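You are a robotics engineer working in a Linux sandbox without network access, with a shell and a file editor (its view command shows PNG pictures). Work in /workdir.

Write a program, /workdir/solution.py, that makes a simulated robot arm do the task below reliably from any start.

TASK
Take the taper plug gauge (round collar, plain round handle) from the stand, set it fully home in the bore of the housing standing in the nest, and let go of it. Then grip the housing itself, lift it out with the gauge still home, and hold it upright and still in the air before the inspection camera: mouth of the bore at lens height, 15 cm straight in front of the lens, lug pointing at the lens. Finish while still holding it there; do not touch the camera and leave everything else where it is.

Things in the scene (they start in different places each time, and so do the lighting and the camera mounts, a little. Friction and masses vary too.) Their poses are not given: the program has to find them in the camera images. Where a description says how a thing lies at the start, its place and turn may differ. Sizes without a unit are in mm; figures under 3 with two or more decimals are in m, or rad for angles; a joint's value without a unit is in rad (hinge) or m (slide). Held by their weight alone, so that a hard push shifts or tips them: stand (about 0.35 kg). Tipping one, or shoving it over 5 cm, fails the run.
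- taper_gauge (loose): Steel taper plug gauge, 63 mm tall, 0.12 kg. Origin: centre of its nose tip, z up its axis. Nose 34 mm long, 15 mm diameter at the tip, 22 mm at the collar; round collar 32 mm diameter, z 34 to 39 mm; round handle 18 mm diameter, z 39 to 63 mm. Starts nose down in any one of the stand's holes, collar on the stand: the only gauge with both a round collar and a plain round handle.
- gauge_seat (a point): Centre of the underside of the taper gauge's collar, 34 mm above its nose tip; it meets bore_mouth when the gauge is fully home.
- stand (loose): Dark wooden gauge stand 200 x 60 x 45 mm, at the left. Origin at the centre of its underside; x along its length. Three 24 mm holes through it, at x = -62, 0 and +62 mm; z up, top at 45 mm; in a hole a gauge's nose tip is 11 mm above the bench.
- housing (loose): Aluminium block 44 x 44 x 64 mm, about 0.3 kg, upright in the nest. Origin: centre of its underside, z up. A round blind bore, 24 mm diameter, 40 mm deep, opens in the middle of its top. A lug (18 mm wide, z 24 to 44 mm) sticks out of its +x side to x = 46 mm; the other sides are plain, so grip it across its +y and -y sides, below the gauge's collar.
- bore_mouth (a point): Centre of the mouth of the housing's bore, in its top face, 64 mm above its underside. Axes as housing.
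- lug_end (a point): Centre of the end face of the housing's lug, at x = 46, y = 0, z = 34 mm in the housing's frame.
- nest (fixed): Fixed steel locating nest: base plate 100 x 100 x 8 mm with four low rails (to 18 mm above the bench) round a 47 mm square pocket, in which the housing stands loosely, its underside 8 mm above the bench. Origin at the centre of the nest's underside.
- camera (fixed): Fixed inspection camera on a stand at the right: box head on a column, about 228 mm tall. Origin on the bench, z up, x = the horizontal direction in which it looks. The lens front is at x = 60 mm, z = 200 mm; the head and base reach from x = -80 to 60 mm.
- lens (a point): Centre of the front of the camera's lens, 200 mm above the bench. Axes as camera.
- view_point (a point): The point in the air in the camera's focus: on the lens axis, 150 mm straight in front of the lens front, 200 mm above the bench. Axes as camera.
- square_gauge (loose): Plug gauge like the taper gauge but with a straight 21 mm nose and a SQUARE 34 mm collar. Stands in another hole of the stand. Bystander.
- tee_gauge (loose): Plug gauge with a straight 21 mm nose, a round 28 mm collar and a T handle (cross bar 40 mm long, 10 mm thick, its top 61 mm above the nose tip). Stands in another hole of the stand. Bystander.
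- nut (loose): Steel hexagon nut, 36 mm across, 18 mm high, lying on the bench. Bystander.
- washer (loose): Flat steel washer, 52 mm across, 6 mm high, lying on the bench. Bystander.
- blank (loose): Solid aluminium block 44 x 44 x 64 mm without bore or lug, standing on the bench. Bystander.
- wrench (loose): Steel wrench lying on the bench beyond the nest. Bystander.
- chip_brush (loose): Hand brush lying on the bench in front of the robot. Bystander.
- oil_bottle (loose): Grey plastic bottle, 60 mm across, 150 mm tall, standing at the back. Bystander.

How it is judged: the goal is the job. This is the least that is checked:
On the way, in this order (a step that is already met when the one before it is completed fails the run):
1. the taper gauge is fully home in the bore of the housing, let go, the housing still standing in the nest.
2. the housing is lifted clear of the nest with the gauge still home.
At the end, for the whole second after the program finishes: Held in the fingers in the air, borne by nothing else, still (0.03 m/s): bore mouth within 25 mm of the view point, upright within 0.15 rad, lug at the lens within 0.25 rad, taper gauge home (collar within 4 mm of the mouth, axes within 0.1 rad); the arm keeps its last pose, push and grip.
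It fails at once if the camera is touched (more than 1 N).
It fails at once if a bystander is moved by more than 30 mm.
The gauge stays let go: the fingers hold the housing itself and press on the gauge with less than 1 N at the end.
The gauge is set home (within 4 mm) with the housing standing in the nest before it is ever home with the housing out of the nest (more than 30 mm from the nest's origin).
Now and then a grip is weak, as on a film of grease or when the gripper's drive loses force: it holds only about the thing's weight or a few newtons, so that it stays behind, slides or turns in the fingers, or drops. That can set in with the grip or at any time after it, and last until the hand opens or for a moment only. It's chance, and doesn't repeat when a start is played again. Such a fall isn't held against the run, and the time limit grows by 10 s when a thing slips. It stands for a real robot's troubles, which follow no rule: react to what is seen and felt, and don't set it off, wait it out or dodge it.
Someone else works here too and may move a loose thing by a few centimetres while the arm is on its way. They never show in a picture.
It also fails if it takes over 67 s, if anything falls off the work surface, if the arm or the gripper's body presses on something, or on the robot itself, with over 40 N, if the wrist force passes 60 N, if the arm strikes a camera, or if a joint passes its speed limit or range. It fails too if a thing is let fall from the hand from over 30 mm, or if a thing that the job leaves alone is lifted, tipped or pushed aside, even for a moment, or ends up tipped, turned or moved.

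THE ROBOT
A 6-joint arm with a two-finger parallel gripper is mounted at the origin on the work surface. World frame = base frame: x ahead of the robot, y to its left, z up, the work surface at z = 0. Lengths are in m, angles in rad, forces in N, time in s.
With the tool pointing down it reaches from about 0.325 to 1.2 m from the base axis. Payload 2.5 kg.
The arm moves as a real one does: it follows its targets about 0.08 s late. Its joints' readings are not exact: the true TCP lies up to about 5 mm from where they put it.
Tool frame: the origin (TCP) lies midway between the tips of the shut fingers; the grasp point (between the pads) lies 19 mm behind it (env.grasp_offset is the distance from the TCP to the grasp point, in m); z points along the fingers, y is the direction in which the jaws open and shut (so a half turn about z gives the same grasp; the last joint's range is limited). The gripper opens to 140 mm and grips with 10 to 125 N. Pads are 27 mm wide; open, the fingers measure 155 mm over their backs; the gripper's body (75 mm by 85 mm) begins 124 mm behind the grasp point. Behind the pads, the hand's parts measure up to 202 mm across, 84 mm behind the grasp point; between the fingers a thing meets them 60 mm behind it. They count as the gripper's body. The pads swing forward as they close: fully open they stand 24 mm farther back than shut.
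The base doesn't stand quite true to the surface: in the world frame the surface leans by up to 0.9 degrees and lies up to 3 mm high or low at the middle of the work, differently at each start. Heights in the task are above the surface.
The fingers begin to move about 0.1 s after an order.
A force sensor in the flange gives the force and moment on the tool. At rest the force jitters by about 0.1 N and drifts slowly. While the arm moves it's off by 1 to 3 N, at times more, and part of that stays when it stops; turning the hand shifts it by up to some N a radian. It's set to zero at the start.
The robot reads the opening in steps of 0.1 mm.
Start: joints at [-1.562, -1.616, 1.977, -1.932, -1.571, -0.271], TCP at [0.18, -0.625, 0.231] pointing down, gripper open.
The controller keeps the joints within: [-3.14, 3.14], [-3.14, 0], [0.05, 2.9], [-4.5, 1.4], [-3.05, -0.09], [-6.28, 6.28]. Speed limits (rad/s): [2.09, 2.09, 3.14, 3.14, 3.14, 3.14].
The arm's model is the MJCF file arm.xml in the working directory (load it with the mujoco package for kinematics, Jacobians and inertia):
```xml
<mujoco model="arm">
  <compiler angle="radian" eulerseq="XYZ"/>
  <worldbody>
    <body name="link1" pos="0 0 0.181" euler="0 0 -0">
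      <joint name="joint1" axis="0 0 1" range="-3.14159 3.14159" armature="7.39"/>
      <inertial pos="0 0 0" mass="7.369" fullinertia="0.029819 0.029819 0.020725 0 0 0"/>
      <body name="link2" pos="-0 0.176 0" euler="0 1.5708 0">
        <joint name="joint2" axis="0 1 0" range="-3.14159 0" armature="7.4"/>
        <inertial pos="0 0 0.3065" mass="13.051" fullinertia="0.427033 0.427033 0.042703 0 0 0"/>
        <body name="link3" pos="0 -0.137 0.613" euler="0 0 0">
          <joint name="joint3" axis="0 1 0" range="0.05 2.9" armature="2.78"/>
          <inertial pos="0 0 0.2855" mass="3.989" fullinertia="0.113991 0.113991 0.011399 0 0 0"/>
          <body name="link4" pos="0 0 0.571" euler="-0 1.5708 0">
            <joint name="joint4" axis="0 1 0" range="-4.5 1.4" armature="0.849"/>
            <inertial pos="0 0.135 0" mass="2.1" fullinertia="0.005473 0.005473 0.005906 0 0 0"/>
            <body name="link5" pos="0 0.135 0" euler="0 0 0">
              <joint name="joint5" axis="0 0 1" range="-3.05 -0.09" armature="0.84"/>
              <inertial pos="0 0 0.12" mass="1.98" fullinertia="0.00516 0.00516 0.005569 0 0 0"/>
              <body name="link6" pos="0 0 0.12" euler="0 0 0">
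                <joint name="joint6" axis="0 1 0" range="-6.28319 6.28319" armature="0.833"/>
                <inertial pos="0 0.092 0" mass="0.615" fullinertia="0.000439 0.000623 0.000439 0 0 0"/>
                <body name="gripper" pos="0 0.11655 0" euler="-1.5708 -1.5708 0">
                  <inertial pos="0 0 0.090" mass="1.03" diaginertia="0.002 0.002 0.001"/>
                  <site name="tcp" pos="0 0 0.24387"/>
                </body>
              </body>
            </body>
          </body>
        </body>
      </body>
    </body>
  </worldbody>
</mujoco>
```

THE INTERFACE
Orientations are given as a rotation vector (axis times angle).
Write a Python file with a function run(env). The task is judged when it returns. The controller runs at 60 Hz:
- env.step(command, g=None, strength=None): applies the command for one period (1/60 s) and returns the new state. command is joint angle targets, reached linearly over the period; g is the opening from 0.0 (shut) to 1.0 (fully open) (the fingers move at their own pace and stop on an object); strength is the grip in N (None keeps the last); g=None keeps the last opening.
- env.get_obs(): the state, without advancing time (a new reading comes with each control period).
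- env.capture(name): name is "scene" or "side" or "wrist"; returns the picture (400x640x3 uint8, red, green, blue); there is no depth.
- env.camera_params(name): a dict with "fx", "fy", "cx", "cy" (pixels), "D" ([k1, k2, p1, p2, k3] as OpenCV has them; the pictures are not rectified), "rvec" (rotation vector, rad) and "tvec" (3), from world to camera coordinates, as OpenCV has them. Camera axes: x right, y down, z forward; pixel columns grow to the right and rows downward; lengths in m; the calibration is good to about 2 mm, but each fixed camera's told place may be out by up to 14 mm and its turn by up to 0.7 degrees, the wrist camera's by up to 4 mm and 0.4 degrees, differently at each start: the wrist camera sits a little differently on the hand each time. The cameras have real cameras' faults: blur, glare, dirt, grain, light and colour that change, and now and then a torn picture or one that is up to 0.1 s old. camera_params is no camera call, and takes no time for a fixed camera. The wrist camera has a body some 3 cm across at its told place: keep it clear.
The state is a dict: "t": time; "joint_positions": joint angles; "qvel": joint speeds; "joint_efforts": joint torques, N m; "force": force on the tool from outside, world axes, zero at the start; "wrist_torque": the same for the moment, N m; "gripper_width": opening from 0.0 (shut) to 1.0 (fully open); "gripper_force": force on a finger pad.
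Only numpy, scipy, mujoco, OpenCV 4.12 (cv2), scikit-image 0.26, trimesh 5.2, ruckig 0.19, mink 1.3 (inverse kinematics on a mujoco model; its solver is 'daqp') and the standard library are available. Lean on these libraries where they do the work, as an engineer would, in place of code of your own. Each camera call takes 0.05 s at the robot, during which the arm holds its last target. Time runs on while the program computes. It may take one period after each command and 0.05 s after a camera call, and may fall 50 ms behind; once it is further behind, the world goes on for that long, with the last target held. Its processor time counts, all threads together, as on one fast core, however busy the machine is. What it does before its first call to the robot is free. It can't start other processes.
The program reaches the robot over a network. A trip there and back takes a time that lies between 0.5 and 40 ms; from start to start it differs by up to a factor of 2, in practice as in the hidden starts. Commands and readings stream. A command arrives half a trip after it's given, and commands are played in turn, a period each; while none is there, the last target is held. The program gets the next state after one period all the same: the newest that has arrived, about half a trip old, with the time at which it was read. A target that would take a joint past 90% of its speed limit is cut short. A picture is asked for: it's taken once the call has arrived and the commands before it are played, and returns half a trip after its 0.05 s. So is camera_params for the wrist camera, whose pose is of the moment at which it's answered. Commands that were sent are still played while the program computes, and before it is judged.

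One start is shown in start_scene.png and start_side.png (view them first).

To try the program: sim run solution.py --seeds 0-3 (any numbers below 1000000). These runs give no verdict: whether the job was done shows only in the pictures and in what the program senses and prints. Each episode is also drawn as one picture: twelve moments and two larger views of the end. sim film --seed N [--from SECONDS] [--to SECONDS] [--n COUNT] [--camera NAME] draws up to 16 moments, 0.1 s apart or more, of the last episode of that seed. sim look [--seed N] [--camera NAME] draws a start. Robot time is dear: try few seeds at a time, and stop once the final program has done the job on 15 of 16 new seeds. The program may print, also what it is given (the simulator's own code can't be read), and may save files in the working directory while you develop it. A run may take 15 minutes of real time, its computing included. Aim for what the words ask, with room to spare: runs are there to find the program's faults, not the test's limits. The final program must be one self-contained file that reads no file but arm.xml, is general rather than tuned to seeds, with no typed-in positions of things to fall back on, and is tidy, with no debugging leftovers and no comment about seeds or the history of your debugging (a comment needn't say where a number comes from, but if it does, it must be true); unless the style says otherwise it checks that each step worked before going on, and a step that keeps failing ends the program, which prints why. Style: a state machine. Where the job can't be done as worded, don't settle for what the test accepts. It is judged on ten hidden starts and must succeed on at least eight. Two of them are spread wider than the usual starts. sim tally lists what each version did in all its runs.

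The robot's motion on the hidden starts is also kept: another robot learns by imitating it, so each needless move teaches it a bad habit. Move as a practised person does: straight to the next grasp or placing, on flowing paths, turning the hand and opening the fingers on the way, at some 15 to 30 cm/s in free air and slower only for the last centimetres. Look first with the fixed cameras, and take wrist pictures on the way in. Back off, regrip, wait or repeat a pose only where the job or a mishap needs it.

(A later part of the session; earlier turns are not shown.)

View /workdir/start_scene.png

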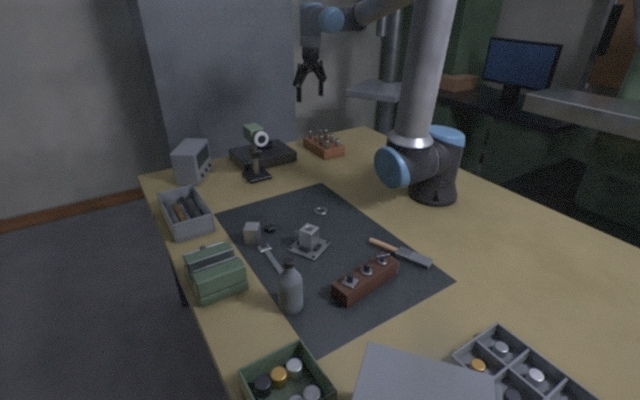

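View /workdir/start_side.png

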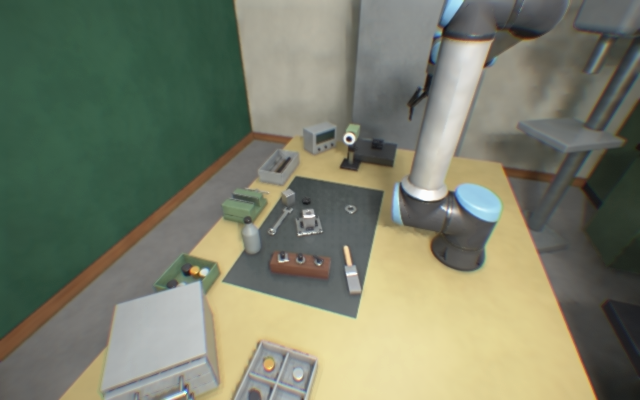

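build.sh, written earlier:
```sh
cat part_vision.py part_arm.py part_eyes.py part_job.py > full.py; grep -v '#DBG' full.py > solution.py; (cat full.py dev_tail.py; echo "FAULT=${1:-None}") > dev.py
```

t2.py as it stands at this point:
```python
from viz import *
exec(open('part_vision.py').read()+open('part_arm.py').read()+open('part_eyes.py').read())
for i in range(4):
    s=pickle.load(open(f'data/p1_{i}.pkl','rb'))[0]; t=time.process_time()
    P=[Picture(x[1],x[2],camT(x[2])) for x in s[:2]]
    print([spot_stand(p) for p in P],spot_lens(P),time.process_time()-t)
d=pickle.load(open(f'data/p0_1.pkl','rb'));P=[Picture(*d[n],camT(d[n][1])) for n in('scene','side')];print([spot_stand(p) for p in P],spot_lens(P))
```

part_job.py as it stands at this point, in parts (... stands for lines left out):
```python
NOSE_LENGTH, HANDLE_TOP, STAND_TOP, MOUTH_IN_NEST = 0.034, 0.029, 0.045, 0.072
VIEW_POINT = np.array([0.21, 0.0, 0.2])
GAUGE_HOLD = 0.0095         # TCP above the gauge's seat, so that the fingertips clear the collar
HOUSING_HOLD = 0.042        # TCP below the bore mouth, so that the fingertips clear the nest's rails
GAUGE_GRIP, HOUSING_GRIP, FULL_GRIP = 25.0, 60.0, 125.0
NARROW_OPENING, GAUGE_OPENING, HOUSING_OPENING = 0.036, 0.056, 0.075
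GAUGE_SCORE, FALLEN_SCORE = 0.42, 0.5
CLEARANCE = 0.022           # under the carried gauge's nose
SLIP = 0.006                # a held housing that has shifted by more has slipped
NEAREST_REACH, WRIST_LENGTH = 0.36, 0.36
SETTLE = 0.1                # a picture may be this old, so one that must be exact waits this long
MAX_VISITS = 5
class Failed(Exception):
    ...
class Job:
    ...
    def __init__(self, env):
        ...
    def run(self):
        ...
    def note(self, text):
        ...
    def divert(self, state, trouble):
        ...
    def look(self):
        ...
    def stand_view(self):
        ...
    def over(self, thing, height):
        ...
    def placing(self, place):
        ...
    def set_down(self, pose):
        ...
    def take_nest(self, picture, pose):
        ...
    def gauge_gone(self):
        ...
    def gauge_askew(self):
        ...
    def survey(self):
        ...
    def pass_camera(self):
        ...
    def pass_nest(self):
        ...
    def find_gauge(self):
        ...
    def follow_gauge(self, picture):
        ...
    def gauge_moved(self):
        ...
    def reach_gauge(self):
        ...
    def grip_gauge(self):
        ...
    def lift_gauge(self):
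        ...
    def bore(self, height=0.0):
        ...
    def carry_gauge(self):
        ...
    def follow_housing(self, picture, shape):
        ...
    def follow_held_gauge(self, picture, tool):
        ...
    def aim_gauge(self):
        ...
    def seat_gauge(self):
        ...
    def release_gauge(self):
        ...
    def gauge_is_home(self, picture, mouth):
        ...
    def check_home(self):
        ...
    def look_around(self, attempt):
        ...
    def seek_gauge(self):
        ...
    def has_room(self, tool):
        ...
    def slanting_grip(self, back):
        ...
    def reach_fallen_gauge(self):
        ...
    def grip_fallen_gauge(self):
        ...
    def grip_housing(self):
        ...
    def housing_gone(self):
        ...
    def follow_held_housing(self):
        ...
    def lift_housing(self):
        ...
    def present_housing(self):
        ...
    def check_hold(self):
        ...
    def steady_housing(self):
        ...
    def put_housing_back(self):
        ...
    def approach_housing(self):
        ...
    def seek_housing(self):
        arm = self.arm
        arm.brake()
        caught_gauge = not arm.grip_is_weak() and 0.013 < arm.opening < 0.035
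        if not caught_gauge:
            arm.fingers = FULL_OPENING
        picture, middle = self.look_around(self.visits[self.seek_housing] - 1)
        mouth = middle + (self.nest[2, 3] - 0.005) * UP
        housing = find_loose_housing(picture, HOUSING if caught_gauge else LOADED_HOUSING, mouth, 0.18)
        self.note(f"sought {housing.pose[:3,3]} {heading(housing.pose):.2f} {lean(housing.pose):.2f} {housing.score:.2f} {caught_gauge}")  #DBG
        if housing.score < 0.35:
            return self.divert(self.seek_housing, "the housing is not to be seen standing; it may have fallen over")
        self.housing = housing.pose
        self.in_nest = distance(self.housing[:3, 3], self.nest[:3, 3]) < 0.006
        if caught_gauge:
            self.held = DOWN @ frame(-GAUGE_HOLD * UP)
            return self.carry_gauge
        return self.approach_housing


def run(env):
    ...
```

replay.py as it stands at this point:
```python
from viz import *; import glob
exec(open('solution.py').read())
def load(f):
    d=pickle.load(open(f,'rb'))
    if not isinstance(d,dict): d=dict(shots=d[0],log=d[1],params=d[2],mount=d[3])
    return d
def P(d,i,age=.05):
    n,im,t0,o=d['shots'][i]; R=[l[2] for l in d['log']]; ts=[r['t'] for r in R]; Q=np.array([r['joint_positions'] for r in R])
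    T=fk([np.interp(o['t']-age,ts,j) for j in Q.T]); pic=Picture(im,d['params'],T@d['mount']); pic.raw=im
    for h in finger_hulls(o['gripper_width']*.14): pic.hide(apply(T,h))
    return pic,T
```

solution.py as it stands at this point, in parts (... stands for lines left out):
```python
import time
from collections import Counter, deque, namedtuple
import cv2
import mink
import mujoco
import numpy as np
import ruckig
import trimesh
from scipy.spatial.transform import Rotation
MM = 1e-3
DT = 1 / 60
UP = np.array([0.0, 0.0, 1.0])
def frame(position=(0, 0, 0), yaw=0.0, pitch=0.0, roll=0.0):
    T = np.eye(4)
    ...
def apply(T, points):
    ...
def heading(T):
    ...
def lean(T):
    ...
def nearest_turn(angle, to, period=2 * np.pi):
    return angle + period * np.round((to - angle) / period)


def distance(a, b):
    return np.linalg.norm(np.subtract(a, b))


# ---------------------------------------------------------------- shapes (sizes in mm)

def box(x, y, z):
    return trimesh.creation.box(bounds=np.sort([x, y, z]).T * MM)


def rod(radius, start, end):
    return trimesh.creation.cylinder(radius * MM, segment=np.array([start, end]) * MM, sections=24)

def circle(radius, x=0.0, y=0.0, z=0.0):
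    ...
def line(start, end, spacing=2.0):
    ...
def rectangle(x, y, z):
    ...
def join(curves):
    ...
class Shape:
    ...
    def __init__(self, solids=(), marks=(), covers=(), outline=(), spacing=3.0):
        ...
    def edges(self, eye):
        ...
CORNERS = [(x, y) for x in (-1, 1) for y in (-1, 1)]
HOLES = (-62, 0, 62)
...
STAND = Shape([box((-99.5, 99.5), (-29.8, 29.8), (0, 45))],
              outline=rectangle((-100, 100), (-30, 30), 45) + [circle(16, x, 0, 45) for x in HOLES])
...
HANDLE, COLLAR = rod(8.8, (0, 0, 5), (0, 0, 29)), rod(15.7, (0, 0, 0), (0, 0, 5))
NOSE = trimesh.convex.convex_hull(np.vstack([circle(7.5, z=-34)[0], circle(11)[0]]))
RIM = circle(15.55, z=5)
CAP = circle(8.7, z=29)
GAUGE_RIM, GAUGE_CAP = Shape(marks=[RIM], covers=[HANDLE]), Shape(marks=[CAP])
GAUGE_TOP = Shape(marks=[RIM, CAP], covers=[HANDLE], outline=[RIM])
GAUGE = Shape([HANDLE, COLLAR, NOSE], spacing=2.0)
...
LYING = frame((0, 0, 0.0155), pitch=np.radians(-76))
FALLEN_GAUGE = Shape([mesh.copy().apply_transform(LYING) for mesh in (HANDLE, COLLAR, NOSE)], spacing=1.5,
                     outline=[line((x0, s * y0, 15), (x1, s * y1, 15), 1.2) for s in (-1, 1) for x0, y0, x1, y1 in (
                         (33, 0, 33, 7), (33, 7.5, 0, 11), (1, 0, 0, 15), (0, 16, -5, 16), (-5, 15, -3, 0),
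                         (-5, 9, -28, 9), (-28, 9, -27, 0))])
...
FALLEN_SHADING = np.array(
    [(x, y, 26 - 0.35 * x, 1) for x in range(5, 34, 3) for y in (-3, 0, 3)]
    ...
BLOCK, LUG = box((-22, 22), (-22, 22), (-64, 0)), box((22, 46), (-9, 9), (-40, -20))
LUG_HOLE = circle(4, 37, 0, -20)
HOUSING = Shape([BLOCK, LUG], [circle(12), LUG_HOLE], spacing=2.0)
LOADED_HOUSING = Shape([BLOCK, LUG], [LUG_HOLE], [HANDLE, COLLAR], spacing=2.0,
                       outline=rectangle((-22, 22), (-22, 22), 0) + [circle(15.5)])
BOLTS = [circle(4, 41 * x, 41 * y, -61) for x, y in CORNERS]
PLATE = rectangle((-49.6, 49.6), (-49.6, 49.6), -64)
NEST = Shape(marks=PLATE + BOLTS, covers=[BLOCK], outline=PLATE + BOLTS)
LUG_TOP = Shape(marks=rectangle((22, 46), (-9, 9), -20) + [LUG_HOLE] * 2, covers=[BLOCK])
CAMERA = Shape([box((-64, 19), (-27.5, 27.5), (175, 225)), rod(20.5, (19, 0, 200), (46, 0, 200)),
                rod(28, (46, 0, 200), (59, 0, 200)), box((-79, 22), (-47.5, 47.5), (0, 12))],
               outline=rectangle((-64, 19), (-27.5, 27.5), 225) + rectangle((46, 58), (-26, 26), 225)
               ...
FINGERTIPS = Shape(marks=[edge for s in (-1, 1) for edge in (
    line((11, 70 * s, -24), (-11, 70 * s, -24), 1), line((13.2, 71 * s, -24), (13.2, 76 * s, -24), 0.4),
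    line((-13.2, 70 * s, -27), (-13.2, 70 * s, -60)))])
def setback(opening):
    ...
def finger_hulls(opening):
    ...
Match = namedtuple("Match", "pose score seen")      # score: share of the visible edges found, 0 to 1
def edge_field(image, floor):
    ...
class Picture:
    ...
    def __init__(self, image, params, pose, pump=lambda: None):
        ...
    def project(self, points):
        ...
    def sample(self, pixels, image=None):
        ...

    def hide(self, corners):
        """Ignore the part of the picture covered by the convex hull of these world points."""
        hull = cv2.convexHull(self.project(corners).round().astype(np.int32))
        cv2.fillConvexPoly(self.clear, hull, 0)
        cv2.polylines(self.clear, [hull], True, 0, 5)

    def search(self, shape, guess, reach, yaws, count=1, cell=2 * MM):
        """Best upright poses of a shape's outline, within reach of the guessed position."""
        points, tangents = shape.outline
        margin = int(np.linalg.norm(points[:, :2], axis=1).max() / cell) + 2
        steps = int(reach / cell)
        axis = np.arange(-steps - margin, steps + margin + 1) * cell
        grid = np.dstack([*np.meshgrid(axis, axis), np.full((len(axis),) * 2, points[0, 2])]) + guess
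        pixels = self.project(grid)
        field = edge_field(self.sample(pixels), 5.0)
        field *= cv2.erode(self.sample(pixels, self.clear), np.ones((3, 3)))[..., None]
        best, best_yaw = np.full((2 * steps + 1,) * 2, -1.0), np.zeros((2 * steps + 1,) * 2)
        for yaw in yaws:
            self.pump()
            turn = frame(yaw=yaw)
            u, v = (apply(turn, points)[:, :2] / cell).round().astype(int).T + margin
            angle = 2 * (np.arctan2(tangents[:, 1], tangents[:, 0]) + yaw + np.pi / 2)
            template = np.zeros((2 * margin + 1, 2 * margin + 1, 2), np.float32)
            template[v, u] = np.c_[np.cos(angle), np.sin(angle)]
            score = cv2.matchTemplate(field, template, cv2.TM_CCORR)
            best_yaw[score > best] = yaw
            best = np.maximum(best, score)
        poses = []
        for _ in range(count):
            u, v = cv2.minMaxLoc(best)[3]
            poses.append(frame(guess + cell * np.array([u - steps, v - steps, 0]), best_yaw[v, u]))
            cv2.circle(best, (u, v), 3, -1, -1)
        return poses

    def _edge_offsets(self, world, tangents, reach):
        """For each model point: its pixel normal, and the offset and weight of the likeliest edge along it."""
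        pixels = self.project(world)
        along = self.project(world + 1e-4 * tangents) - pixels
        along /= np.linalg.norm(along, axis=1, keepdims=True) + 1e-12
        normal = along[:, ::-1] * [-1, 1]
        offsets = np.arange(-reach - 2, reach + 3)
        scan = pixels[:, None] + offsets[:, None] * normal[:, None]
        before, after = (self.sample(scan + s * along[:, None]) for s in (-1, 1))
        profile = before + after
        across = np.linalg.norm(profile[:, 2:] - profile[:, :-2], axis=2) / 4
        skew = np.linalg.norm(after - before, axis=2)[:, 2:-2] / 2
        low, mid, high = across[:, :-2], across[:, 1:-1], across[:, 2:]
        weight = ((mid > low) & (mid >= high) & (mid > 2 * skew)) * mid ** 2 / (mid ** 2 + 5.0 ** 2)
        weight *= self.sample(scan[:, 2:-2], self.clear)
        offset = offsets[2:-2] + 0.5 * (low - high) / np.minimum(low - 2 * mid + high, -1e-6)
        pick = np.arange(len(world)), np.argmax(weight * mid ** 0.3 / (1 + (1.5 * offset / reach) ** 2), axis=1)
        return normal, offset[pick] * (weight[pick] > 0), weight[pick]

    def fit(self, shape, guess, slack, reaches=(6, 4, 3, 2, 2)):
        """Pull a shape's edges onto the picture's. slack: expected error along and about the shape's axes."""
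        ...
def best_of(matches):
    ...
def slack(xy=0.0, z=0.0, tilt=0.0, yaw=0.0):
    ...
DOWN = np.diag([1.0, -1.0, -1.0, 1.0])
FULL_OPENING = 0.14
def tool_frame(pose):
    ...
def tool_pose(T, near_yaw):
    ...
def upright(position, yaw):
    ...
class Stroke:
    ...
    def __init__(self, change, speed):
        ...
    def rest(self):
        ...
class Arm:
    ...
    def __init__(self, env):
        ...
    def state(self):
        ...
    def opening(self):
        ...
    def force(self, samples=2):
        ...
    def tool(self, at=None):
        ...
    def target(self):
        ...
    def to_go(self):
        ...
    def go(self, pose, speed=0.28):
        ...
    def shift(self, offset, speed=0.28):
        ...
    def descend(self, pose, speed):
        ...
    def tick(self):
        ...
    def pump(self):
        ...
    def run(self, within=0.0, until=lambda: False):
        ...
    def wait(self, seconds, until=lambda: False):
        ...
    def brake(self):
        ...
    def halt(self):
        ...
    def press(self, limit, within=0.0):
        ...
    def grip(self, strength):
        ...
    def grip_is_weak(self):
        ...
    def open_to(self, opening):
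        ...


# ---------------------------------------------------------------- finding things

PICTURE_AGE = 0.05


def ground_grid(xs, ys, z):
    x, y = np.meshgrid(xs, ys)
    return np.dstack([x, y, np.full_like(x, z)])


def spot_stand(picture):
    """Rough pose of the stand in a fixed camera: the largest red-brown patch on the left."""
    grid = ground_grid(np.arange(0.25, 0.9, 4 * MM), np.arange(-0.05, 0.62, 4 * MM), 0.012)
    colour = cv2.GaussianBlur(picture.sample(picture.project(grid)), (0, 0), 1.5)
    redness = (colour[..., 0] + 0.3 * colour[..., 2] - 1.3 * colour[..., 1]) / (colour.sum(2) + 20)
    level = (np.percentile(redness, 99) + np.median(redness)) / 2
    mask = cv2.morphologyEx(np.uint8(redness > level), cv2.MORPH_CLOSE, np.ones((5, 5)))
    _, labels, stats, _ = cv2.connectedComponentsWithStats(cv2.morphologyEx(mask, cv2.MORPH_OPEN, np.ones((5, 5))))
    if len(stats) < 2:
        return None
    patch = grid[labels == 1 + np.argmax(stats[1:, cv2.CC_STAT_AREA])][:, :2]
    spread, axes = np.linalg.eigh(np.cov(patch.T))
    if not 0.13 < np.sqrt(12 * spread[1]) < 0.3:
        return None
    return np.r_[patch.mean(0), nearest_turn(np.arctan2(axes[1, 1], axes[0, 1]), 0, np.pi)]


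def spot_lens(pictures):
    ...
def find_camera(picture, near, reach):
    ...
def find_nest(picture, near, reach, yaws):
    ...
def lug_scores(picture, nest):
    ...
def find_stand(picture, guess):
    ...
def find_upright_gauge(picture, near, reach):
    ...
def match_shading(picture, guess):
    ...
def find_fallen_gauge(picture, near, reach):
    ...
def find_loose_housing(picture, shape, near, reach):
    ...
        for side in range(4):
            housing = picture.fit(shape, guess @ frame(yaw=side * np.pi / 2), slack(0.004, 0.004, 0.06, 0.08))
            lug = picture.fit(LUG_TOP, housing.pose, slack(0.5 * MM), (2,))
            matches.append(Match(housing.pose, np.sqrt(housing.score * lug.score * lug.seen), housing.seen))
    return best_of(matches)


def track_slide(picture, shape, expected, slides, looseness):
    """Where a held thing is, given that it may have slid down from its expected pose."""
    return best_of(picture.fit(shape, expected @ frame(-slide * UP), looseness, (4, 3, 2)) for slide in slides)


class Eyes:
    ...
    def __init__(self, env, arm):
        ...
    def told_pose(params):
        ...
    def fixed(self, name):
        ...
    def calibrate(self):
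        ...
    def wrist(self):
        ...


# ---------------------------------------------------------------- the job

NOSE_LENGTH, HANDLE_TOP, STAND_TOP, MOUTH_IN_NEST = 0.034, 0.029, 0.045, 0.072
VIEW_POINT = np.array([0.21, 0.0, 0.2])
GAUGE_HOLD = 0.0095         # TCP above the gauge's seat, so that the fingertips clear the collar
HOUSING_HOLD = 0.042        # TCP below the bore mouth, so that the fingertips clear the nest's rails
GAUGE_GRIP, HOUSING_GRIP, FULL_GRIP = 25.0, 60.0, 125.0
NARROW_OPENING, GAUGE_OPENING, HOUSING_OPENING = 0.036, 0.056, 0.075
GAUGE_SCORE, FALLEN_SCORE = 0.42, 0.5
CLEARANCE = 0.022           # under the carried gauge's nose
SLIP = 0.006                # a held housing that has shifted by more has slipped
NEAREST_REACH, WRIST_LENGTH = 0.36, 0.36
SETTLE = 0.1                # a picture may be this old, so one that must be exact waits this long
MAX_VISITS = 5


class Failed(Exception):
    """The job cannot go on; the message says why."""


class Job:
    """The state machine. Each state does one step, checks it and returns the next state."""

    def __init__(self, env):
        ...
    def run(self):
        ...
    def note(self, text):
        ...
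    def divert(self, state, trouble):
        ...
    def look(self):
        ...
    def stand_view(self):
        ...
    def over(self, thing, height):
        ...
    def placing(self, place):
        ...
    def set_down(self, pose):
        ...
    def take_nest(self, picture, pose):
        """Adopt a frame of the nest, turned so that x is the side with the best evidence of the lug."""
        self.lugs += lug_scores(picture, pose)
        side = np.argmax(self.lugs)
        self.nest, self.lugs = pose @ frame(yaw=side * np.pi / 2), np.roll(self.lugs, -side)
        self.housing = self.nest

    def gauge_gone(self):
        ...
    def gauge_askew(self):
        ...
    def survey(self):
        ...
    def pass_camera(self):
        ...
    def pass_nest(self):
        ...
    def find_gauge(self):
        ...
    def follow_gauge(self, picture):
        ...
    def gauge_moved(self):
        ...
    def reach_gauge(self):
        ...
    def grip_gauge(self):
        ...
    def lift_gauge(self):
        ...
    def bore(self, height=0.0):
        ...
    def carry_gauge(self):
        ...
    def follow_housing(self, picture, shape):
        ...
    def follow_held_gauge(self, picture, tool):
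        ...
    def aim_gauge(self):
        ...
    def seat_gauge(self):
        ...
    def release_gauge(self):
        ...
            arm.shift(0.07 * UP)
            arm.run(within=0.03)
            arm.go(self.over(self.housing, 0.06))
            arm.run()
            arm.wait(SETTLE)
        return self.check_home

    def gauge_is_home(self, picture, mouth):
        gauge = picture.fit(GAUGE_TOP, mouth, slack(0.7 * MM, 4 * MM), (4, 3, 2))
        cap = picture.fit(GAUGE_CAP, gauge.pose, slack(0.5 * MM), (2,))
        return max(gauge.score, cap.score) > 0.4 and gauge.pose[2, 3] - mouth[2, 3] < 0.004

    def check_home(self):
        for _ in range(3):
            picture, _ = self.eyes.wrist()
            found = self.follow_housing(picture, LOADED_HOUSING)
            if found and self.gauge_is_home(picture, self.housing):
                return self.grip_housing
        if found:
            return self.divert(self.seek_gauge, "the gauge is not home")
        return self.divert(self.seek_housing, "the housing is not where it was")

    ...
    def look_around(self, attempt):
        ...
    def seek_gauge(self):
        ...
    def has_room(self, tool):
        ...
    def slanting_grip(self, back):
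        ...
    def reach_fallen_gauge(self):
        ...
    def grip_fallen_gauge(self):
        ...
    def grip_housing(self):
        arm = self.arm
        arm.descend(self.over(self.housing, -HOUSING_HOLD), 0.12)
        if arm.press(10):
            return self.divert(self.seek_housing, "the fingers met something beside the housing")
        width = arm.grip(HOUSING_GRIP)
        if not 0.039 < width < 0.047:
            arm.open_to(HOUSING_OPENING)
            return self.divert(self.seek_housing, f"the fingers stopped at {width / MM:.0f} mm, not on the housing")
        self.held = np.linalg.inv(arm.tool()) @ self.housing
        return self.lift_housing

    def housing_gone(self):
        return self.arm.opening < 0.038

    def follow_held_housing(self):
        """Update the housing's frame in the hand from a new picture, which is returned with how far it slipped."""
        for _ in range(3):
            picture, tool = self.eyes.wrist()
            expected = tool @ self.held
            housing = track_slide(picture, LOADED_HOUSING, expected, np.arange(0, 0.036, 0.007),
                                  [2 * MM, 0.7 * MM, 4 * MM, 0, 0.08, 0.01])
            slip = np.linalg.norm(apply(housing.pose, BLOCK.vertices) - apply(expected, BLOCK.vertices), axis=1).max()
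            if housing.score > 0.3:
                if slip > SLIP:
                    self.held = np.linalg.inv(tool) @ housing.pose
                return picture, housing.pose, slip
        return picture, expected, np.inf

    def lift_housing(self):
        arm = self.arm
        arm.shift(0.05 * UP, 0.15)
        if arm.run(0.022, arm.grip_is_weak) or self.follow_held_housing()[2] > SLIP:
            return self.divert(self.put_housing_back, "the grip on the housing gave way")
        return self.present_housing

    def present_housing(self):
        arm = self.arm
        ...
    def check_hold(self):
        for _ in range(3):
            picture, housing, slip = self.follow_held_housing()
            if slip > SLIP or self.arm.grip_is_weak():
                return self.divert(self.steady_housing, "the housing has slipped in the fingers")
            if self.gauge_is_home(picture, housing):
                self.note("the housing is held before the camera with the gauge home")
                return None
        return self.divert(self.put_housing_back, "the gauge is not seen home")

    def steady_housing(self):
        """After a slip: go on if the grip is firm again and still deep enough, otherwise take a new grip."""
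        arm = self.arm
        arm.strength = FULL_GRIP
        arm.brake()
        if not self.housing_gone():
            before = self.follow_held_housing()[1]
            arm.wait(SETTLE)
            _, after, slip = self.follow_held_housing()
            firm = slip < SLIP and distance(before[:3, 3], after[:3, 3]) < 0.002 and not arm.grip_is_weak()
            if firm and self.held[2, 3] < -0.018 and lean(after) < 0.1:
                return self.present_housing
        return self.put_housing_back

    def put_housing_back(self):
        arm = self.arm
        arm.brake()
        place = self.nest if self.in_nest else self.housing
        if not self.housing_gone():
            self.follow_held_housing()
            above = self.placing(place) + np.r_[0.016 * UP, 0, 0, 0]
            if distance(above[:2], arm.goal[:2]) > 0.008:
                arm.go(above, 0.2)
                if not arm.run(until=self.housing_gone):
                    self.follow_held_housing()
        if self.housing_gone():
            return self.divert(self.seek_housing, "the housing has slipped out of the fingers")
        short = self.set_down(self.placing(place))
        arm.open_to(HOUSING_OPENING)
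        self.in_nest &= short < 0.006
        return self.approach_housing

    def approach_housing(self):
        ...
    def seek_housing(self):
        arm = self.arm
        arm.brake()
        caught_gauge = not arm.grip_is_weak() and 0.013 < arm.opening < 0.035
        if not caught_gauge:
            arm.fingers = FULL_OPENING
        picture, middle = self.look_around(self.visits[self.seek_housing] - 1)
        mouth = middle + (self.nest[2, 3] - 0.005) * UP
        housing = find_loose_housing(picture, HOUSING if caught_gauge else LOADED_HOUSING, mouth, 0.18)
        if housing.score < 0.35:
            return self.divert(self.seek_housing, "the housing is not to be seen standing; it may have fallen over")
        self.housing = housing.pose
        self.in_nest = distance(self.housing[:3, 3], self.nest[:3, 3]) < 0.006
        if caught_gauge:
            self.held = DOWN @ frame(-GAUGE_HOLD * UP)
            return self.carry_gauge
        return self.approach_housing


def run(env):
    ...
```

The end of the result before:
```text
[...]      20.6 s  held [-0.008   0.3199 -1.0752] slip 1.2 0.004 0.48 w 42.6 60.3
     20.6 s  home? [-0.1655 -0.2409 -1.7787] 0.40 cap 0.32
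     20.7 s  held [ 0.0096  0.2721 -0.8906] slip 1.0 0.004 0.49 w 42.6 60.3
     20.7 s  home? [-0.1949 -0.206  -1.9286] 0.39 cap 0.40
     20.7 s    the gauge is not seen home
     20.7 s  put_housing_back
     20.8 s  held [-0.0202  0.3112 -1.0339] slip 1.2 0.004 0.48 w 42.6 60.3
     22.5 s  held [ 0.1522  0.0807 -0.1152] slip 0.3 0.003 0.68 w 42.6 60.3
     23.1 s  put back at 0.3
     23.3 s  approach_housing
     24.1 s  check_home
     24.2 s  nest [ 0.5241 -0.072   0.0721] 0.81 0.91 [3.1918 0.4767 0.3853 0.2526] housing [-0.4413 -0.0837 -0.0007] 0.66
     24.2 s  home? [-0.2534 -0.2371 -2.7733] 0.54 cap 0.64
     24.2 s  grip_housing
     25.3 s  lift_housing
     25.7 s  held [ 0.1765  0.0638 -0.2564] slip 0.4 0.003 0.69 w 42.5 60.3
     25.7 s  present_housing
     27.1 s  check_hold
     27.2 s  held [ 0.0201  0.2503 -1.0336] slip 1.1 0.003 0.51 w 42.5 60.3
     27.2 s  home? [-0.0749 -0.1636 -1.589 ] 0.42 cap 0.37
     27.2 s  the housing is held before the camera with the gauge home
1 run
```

```bash
cd /workdir; cat > t9.py <<'E'
from replay import *
ims=[]
for t in ['1628','9040','2453','0051','3794','3394','0267','8312','5367','3382','2872']:
    d=load(f'data/r_{t}.pkl')
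    if 'held' not in d['job'] or d['shots'][-1][0]!='wrist' or not .28<d['shots'][-1][3]['gripper_width']<.32: continue
    pic,T=P(d,-1); h=pic.fit(LOADED_HOUSING,T@d['job']['held'],[2*MM,.7*MM,4*MM,0,.08,.01],(4,3,2)); g=pic.fit(GAUGE_TOP,h.pose,slack(.0007,.004),(4,3,2))
    print(t,g.score,g.seen,pic.fit(GAUGE,h.pose,slack(.0007,.004),(4,3,2)).score); ims.append(overlay(pic.raw,pic,[(GAUGE_TOP,g.pose)],3.5,size=(384,384)))
d=load('data/r_9908.pkl'); ims=ims[:8]+[cv2.resize(d['shots'][k][1][:,120:520],(384,384)) for k in(-5,-1)]
save('t.png',sheet(ims,5))
E
python t9.py
```

View /workdir/t.png

```text
1628 0.4185036575853919 1.0 0.35757876718202003
9040 0.44093836248759327 0.9838709677419355 0.4680529194700668
2453 0.4889391561313171 0.967741935483871 0.45777668538556504
0051 0.4851411274595996 1.0 0.494246439997716
3794 0.5118433513117885 0.9838709677419355 0.4984053077551487
3394 0.4780924885801957 0.967741935483871 0.5118483796833537
0267 0.5403017040556788 1.0 0.5472433272064655
8312 0.5933096530893543 0.9838709677419355 0.5197365027551224
5367 0.5403132006254288 0.9516129032258065 0.5817868634594643
3382 0.4866276016261217 0.9516129032258065 0.5353720059206558
2872 0.41542528746887664 1.0 0.45367052076026615
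```

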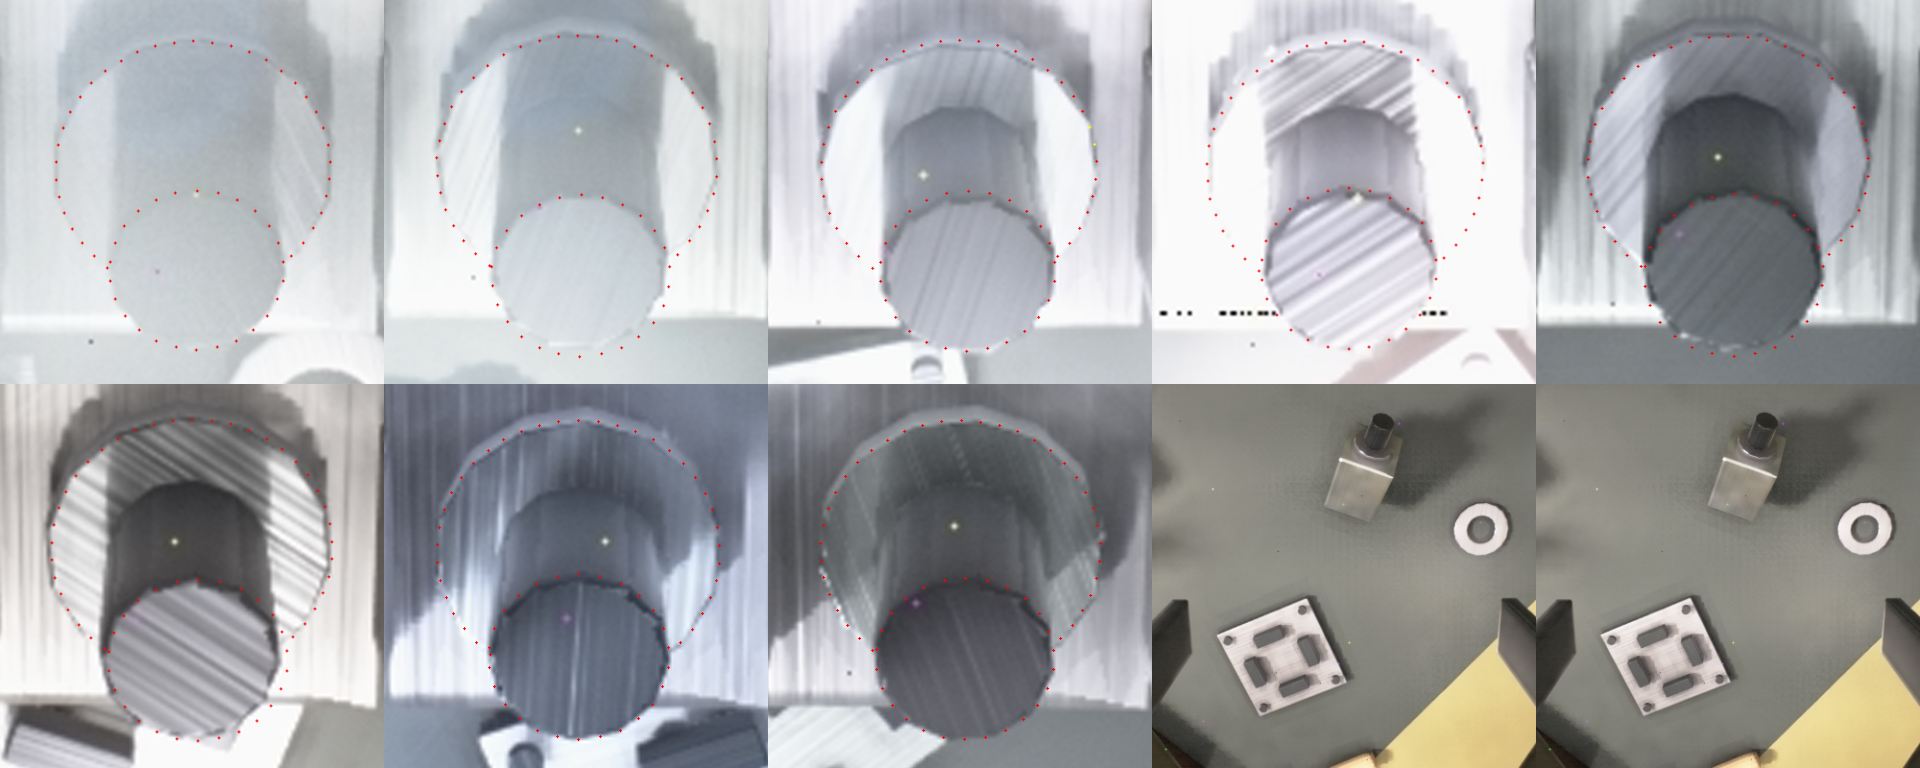

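```bash
cd /workdir; python - <<'E'
s=open('part_vision.py').read()
s=s.replace('''BOLTS =''','''BORE = Shape(marks=[circle(12)])
ASSEMBLY = Shape([BLOCK, LUG, HANDLE, COLLAR], spacing=2.0)
# A dropped housing may tip forward onto its lug; this is its frame then, over a point on the bench.
TIPPED = frame((0, 0, 0.061), pitch=np.pi / 4)
BOLTS =''')
a=s.index("    def search("); b=s.index("    def _edge_offsets")
s=s[:a]+'''    def search(self, shape, guess, reach, yaws, count=1, cell=2 * MM):
        """Best upright poses of a shape's outline, within reach of the guessed position."""
        points, tangents = shape.outline
        outlines = ((yaw, apply(frame(yaw=yaw), points), apply(frame(yaw=yaw), tangents)) for yaw in yaws)
        radius = np.linalg.norm(points[:, :2], axis=1).max()
        return self._scan(outlines, radius, guess, points[0, 2], reach, count, cell)

    def search_tilted(self, shape, rest, guess, reach, yaws):
        """Best pose of a shape at rest in a tilted frame, by its edges as they would look at the guess."""
        def outline(yaw):
            pose = frame(guess, yaw) @ rest
            points, tangents = shape.edges(apply(np.linalg.inv(pose), self.pose[:3, 3]))
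            rays = apply(pose, np.array([points, points + 1e-4 * tangents])) - self.pose[:3, 3]
            flat = self.pose[:3, 3] + rays * (pose[2, 3] - self.pose[2, 3]) / rays[..., 2:] - guess
            return yaw, flat[0], flat[1] - flat[0]
        outlines = [outline(yaw) for yaw in yaws]
        radius = max(np.abs(points[:, :2]).max() for _, points, _ in outlines)
        return self._scan(outlines, radius, guess, rest[2, 3], reach, 1, 2 * MM)[0] @ rest

    def _scan(self, outlines, radius, guess, height, reach, count, cell):
        """Slide each (yaw, points, tangents) over the picture as seen from above in a level plane."""
        margin, steps = int(radius / cell) + 2, int(reach / cell)
        axis = np.arange(-steps - margin, steps + margin + 1) * cell
        pixels = self.project(ground_grid(axis, axis, height) + guess)
        field = edge_field(self.sample(pixels), 5.0)
        field *= cv2.erode(self.sample(pixels, self.clear), np.ones((3, 3)))[..., None]
        best, best_yaw = np.full((2 * steps + 1,) * 2, -1.0), np.zeros((2 * steps + 1,) * 2)
        for yaw, points, tangents in outlines:
            self.pump()
            u, v = (points[:, :2] / cell).round().astype(int).T + margin
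            angle = 2 * np.arctan2(tangents[:, 1], tangents[:, 0]) + np.pi
            template = np.zeros((2 * margin + 1, 2 * margin + 1, 2), np.float32)
            template[v, u] = np.c_[np.cos(angle), np.sin(angle)]
            score = cv2.matchTemplate(field, template, cv2.TM_CCORR)
            best_yaw[score > best] = yaw
            best = np.maximum(best, score)
        poses = []
        for _ in range(count):
            u, v = cv2.minMaxLoc(best)[3]
            poses.append(frame(guess + cell * np.array([u - steps, v - steps, 0]), best_yaw[v, u]))
            cv2.circle(best, (u, v), 3, -1, -1)
        return poses

'''+s[b:]
s=s.replace('''

# ---------------------------------------------------------------- shapes''','''

def ground_grid(xs, ys, z):
    x, y = np.meshgrid(xs, ys)
    return np.dstack([x, y, np.full_like(x, z)])


# ---------------------------------------------------------------- shapes''')
open('part_vision.py','w').write(s)
s=open('part_eyes.py').read()
a=s.index("def ground_grid"); b=s.index("def spot_stand"); s=s[:a]+s[b:]
s=s.replace('''def track_slide(''','''def find_tipped_housing(picture, near, yaw):
    """The housing, gauge and all, tipped onto its lug."""
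    tiles = np.array([-0.08, 0.0, 0.08])
    guesses = (picture.search_tilted(ASSEMBLY, TIPPED, near + tile, 0.042, yaw + np.arange(-1.2, 1.21, 0.12))
               for tile in ground_grid(tiles, tiles, 0.0).reshape(-1, 3))
    return best_of(picture.fit(ASSEMBLY, guess, slack(0.004, 0.004, 0.05, 0.05), (8, 6, 4, 3, 2)) for guess in guesses)


def shows_gauge_home(picture, mouth):
    """Whether the gauge shows at the bore mouth, and more clearly than an empty bore does."""
    gauge = picture.fit(GAUGE_TOP, mouth, slack(0.7 * MM, 4 * MM), (4, 3, 2))
    cap = picture.fit(GAUGE_CAP, gauge.pose, slack(0.5 * MM), (2,))
    bore = picture.fit(BORE, mouth, slack(0.5 * MM), (2, 2))
    proud = apply(np.linalg.inv(mouth), gauge.pose[:3, 3])[2]
    print(f"        home? {proud*1e3:.1f} gauge {gauge.score:.2f} cap {cap.score:.2f} bore {bore.score:.2f}")  #DBG
    return max(gauge.score, cap.score) > max(0.25, bore.score) and proud < 0.004


def track_slide(''')
open('part_eyes.py','w').write(s)

s=open('part_job.py').read()
a=s.index("    def gauge_is_home"); b=s.index("    def check_home"); s=s[:a]+s[b:]
s=s.replace("self.gauge_is_home(","shows_gauge_home(").replace("self.arm.opening < 0.038","self.arm.opening < 0.034 or self.arm.opening > 0.05")
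s=s.replace("arm.descend(self.over(self.housing, -HOUSING_HOLD), 0.12)","""middle = frame(apply(self.housing, -0.032 * UP), heading(self.housing))
        arm.descend(self.over(middle, -HOUSING_HOLD), 0.12)""")
s=s.replace("HOUSING_HOLD = 0.042        # TCP below the bore mouth, so that","HOUSING_HOLD = 0.01         # TCP below the housing's middle, so that")
a=s.index("    def follow_held_housing"); b=s.index("    def lift_housing")
s=s[:a]+'''    def follow_held_housing(self):
        """Measure the held housing in a new picture, and adopt its frame in the hand if it has slipped."""
        for _ in range(3):
            picture, tool = self.eyes.wrist()
            housing = track_slide(picture, LOADED_HOUSING, tool @ self.held, np.arange(0, 0.036, 0.007),
                                  [2 * MM, 0.7 * MM, 4 * MM, 0, 0.08, 0.01])
            held = np.linalg.inv(tool) @ housing.pose
            slip = block_shift(self.held, held)
            self.note(f"held {(held-self.held)[:3,3]*1e3} slip {slip*1e3:.1f} {lean(housing.pose):.3f} {housing.score:.2f} w {self.arm.opening*1e3:.1f} {self.arm.state['gripper_force']:.1f}")  #DBG
            if self.housing_gone():
                break
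            if housing.score > 0.25:
                if slip > SLIP:
                    self.held = held
                return Hold(picture, housing.pose, held, slip)
        return Hold(picture, tool @ self.held, self.held, np.inf)

'''+s[b:]
s=s.replace("self.follow_held_housing()[2] > SLIP","self.follow_held_housing().slip > SLIP")
s=s.replace('''            picture, housing, slip = self.follow_held_housing()
            if slip > SLIP or''','''            hold = self.follow_held_housing()
            if hold.slip > SLIP or''').replace("shows_gauge_home(picture, housing):","shows_gauge_home(hold.picture, hold.in_world):")
a=s.index("        if not self.housing_gone():\n            before"); b=s.index("    def put_housing_back")
s=s[:a]+'''        before = self.follow_held_housing()
        if before.slip < np.inf and not arm.grip_is_weak():
            arm.wait(SETTLE)
            after = self.follow_held_housing()
            steady = after.slip < SLIP and block_shift(before.in_hand, after.in_hand) < 0.0025
            if steady and not arm.grip_is_weak() and after.in_hand[2, 3] < -0.02 and lean(after.in_world) < 0.1:
                return self.present_housing
        return self.put_housing_back

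'''+s[b:]
s=s.replace('''        self.note(f"sought''','''        if housing.score < 0.4 and not caught_gauge:
            housing = find_tipped_housing(picture, mouth - 0.067 * UP, heading(self.housing))
        self.note(f"sought''').replace('''        if housing.score < 0.35:
            return self.divert(self.seek_housing''','''        if housing.score < 0.4:
            return self.divert(self.seek_housing''')
s=s.replace('''class Failed(''','''Hold = namedtuple("Hold", "picture in_world in_hand slip")


def block_shift(before, after):
    """How far the farthest corner of the housing moves between two frames."""
    return np.linalg.norm(apply(after, BLOCK.vertices) - apply(before, BLOCK.vertices), axis=1).max()


class Failed(''').replace("MAX_VISITS = 5\n\n\nHold","MAX_VISITS = 5\n\nHold")
s=s.replace('''        self.housing = self.nest

''','''        self.housing = self.nest

''')
open('part_job.py','w').write(s)
E
sh build.sh; sed -i "s/exec(open('solution.py')/exec(open('full.py')/" replay.py; cat > t10.py <<'E'
from replay import *
for f in sorted(glob.glob('data/r_*')):
    d=load(f); print(f)
    pic,T=P(d,5); n=find_nest(pic,np.r_[T[:2,3],.072],.22,np.arange(0,1.57,.075)); print('  neg',shows_gauge_home(pic,n.pose))
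    if 'held' not in d['job'] or d['shots'][-1][0]!='wrist' or not .28<d['shots'][-1][3]['gripper_width']<.32: continue
    pic,T=P(d,-1); h=pic.fit(LOADED_HOUSING,T@d['job']['held'],[2*MM,.7*MM,4*MM,0,.08,.01],(4,3,2)); print('  POS',shows_gauge_home(pic,h.pose))
d=load('data/r_9908.pkl'); ims=[]
for k in (-5,-4,-3,-2):
    pic,T=P(d,k); t=time.process_time(); m=find_tipped_housing(pic,apply(T,[-.03,0,0])*[1,1,0],-.7); print(m.pose[:3,3],heading(m.pose),lean(m.pose),m.score,time.process_time()-t)
    ims.append(overlay(pic.raw,pic,[(ASSEMBLY,m.pose)],3,size=(400,450)))
save('t.png',sheet(ims,4))
E
python t10.py | grep -v ^data | paste - - 
```

View /workdir/t.png

```text
        home? -0.9 gauge 0.04 cap 0.05 bore 0.18	  neg False
        home? -0.2 gauge 0.49 cap 0.64 bore 0.08	  POS True
        home? 3.9 gauge 0.14 cap 0.03 bore 0.67	  neg False
        home? 0.3 gauge 0.54 cap 0.75 bore 0.13	  POS True
        home? 2.7 gauge 0.18 cap 0.17 bore 0.42	  neg False
        home? 4.6 gauge 0.14 cap 0.07 bore 0.80	  neg False
        home? -1.6 gauge 0.42 cap 0.37 bore 0.02	  POS True
        home? 3.6 gauge 0.20 cap 0.18 bore 0.78	  neg False
        home? -0.7 gauge 0.49 cap 0.58 bore 0.05	  POS True
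        home? 3.2 gauge 0.20 cap 0.22 bore 0.44	  neg False
        home? -1.3 gauge 0.66 cap 0.69 bore 0.11	  POS True
        home? 0.6 gauge 0.14 cap 0.04 bore 0.46	  neg False
        home? 6.9 gauge 0.23 cap 0.10 bore 0.83	  neg False
        home? 0.3 gauge 0.42 cap 0.40 bore 0.08	  POS True
        home? -0.3 gauge 0.09 cap 0.13 bore 0.68	  neg False
        home? -0.1 gauge 0.49 cap 0.42 bore 0.10	  POS True
        home? 3.4 gauge 0.31 cap 0.15 bore 0.50	  neg False
        home? -0.0 gauge 0.48 cap 0.45 bore 0.13	  POS True
        home? 4.5 gauge 0.30 cap 0.11 bore 0.79	  neg False
        home? -0.5 gauge 0.51 cap 0.46 bore 0.05	  POS True
        home? -0.9 gauge 0.11 cap 0.29 bore 0.39	  neg False
        home? 0.3 gauge 0.54 cap 0.47 bore 0.01	  POS True
        home? 6.3 gauge 0.22 cap 0.07 bore 0.68	  neg False
        home? -0.0 gauge 0.56 cap 0.45 bore 0.09	  POS True
        home? 5.7 gauge 0.14 cap 0.07 bore 0.23	  neg False
        home? 4.0 gauge 0.21 cap 0.15 bore 0.80	  neg False
        home? -0.6 gauge 0.59 cap 0.74 bore 0.11	  POS True
        home? -1.6 gauge 0.24 cap 0.01 bore 0.41	  neg False
        home? 1.0 gauge 0.44 cap 0.39 bore 0.02	  POS True
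        home? 3.4 gauge 0.19 cap 0.02 bore 0.77	  neg False
        home? -1.2 gauge 0.50 cap 0.47 bore 0.11	  POS True
        home? 2.9 gauge 0.17 cap 0.05 bore 0.63	  neg False
        home? 8.1 gauge 0.17 cap 0.13 bore 0.70	  neg False
        home? -1.8 gauge 0.18 cap 0.00 bore 0.35	  neg False
[ 0.5302 -0.0977  0.0566] -1.2254689614571284 0.819503389998835 0.6022769753870872 0.6182886720000003	[ 0.5318 -0.0966  0.0607] -1.2502578621042708 0.7951556198636689 0.533560567775243 0.6575801190000004
[0.4464 0.0803 0.0588] -0.6188447116118406 0.6838140578615257 0.2538851843184852 0.6636445169999998	[ 0.5306 -0.0979  0.057 ] -1.2230476635953647 0.8176504345825538 0.6033069405636455 0.6361441409999999
```

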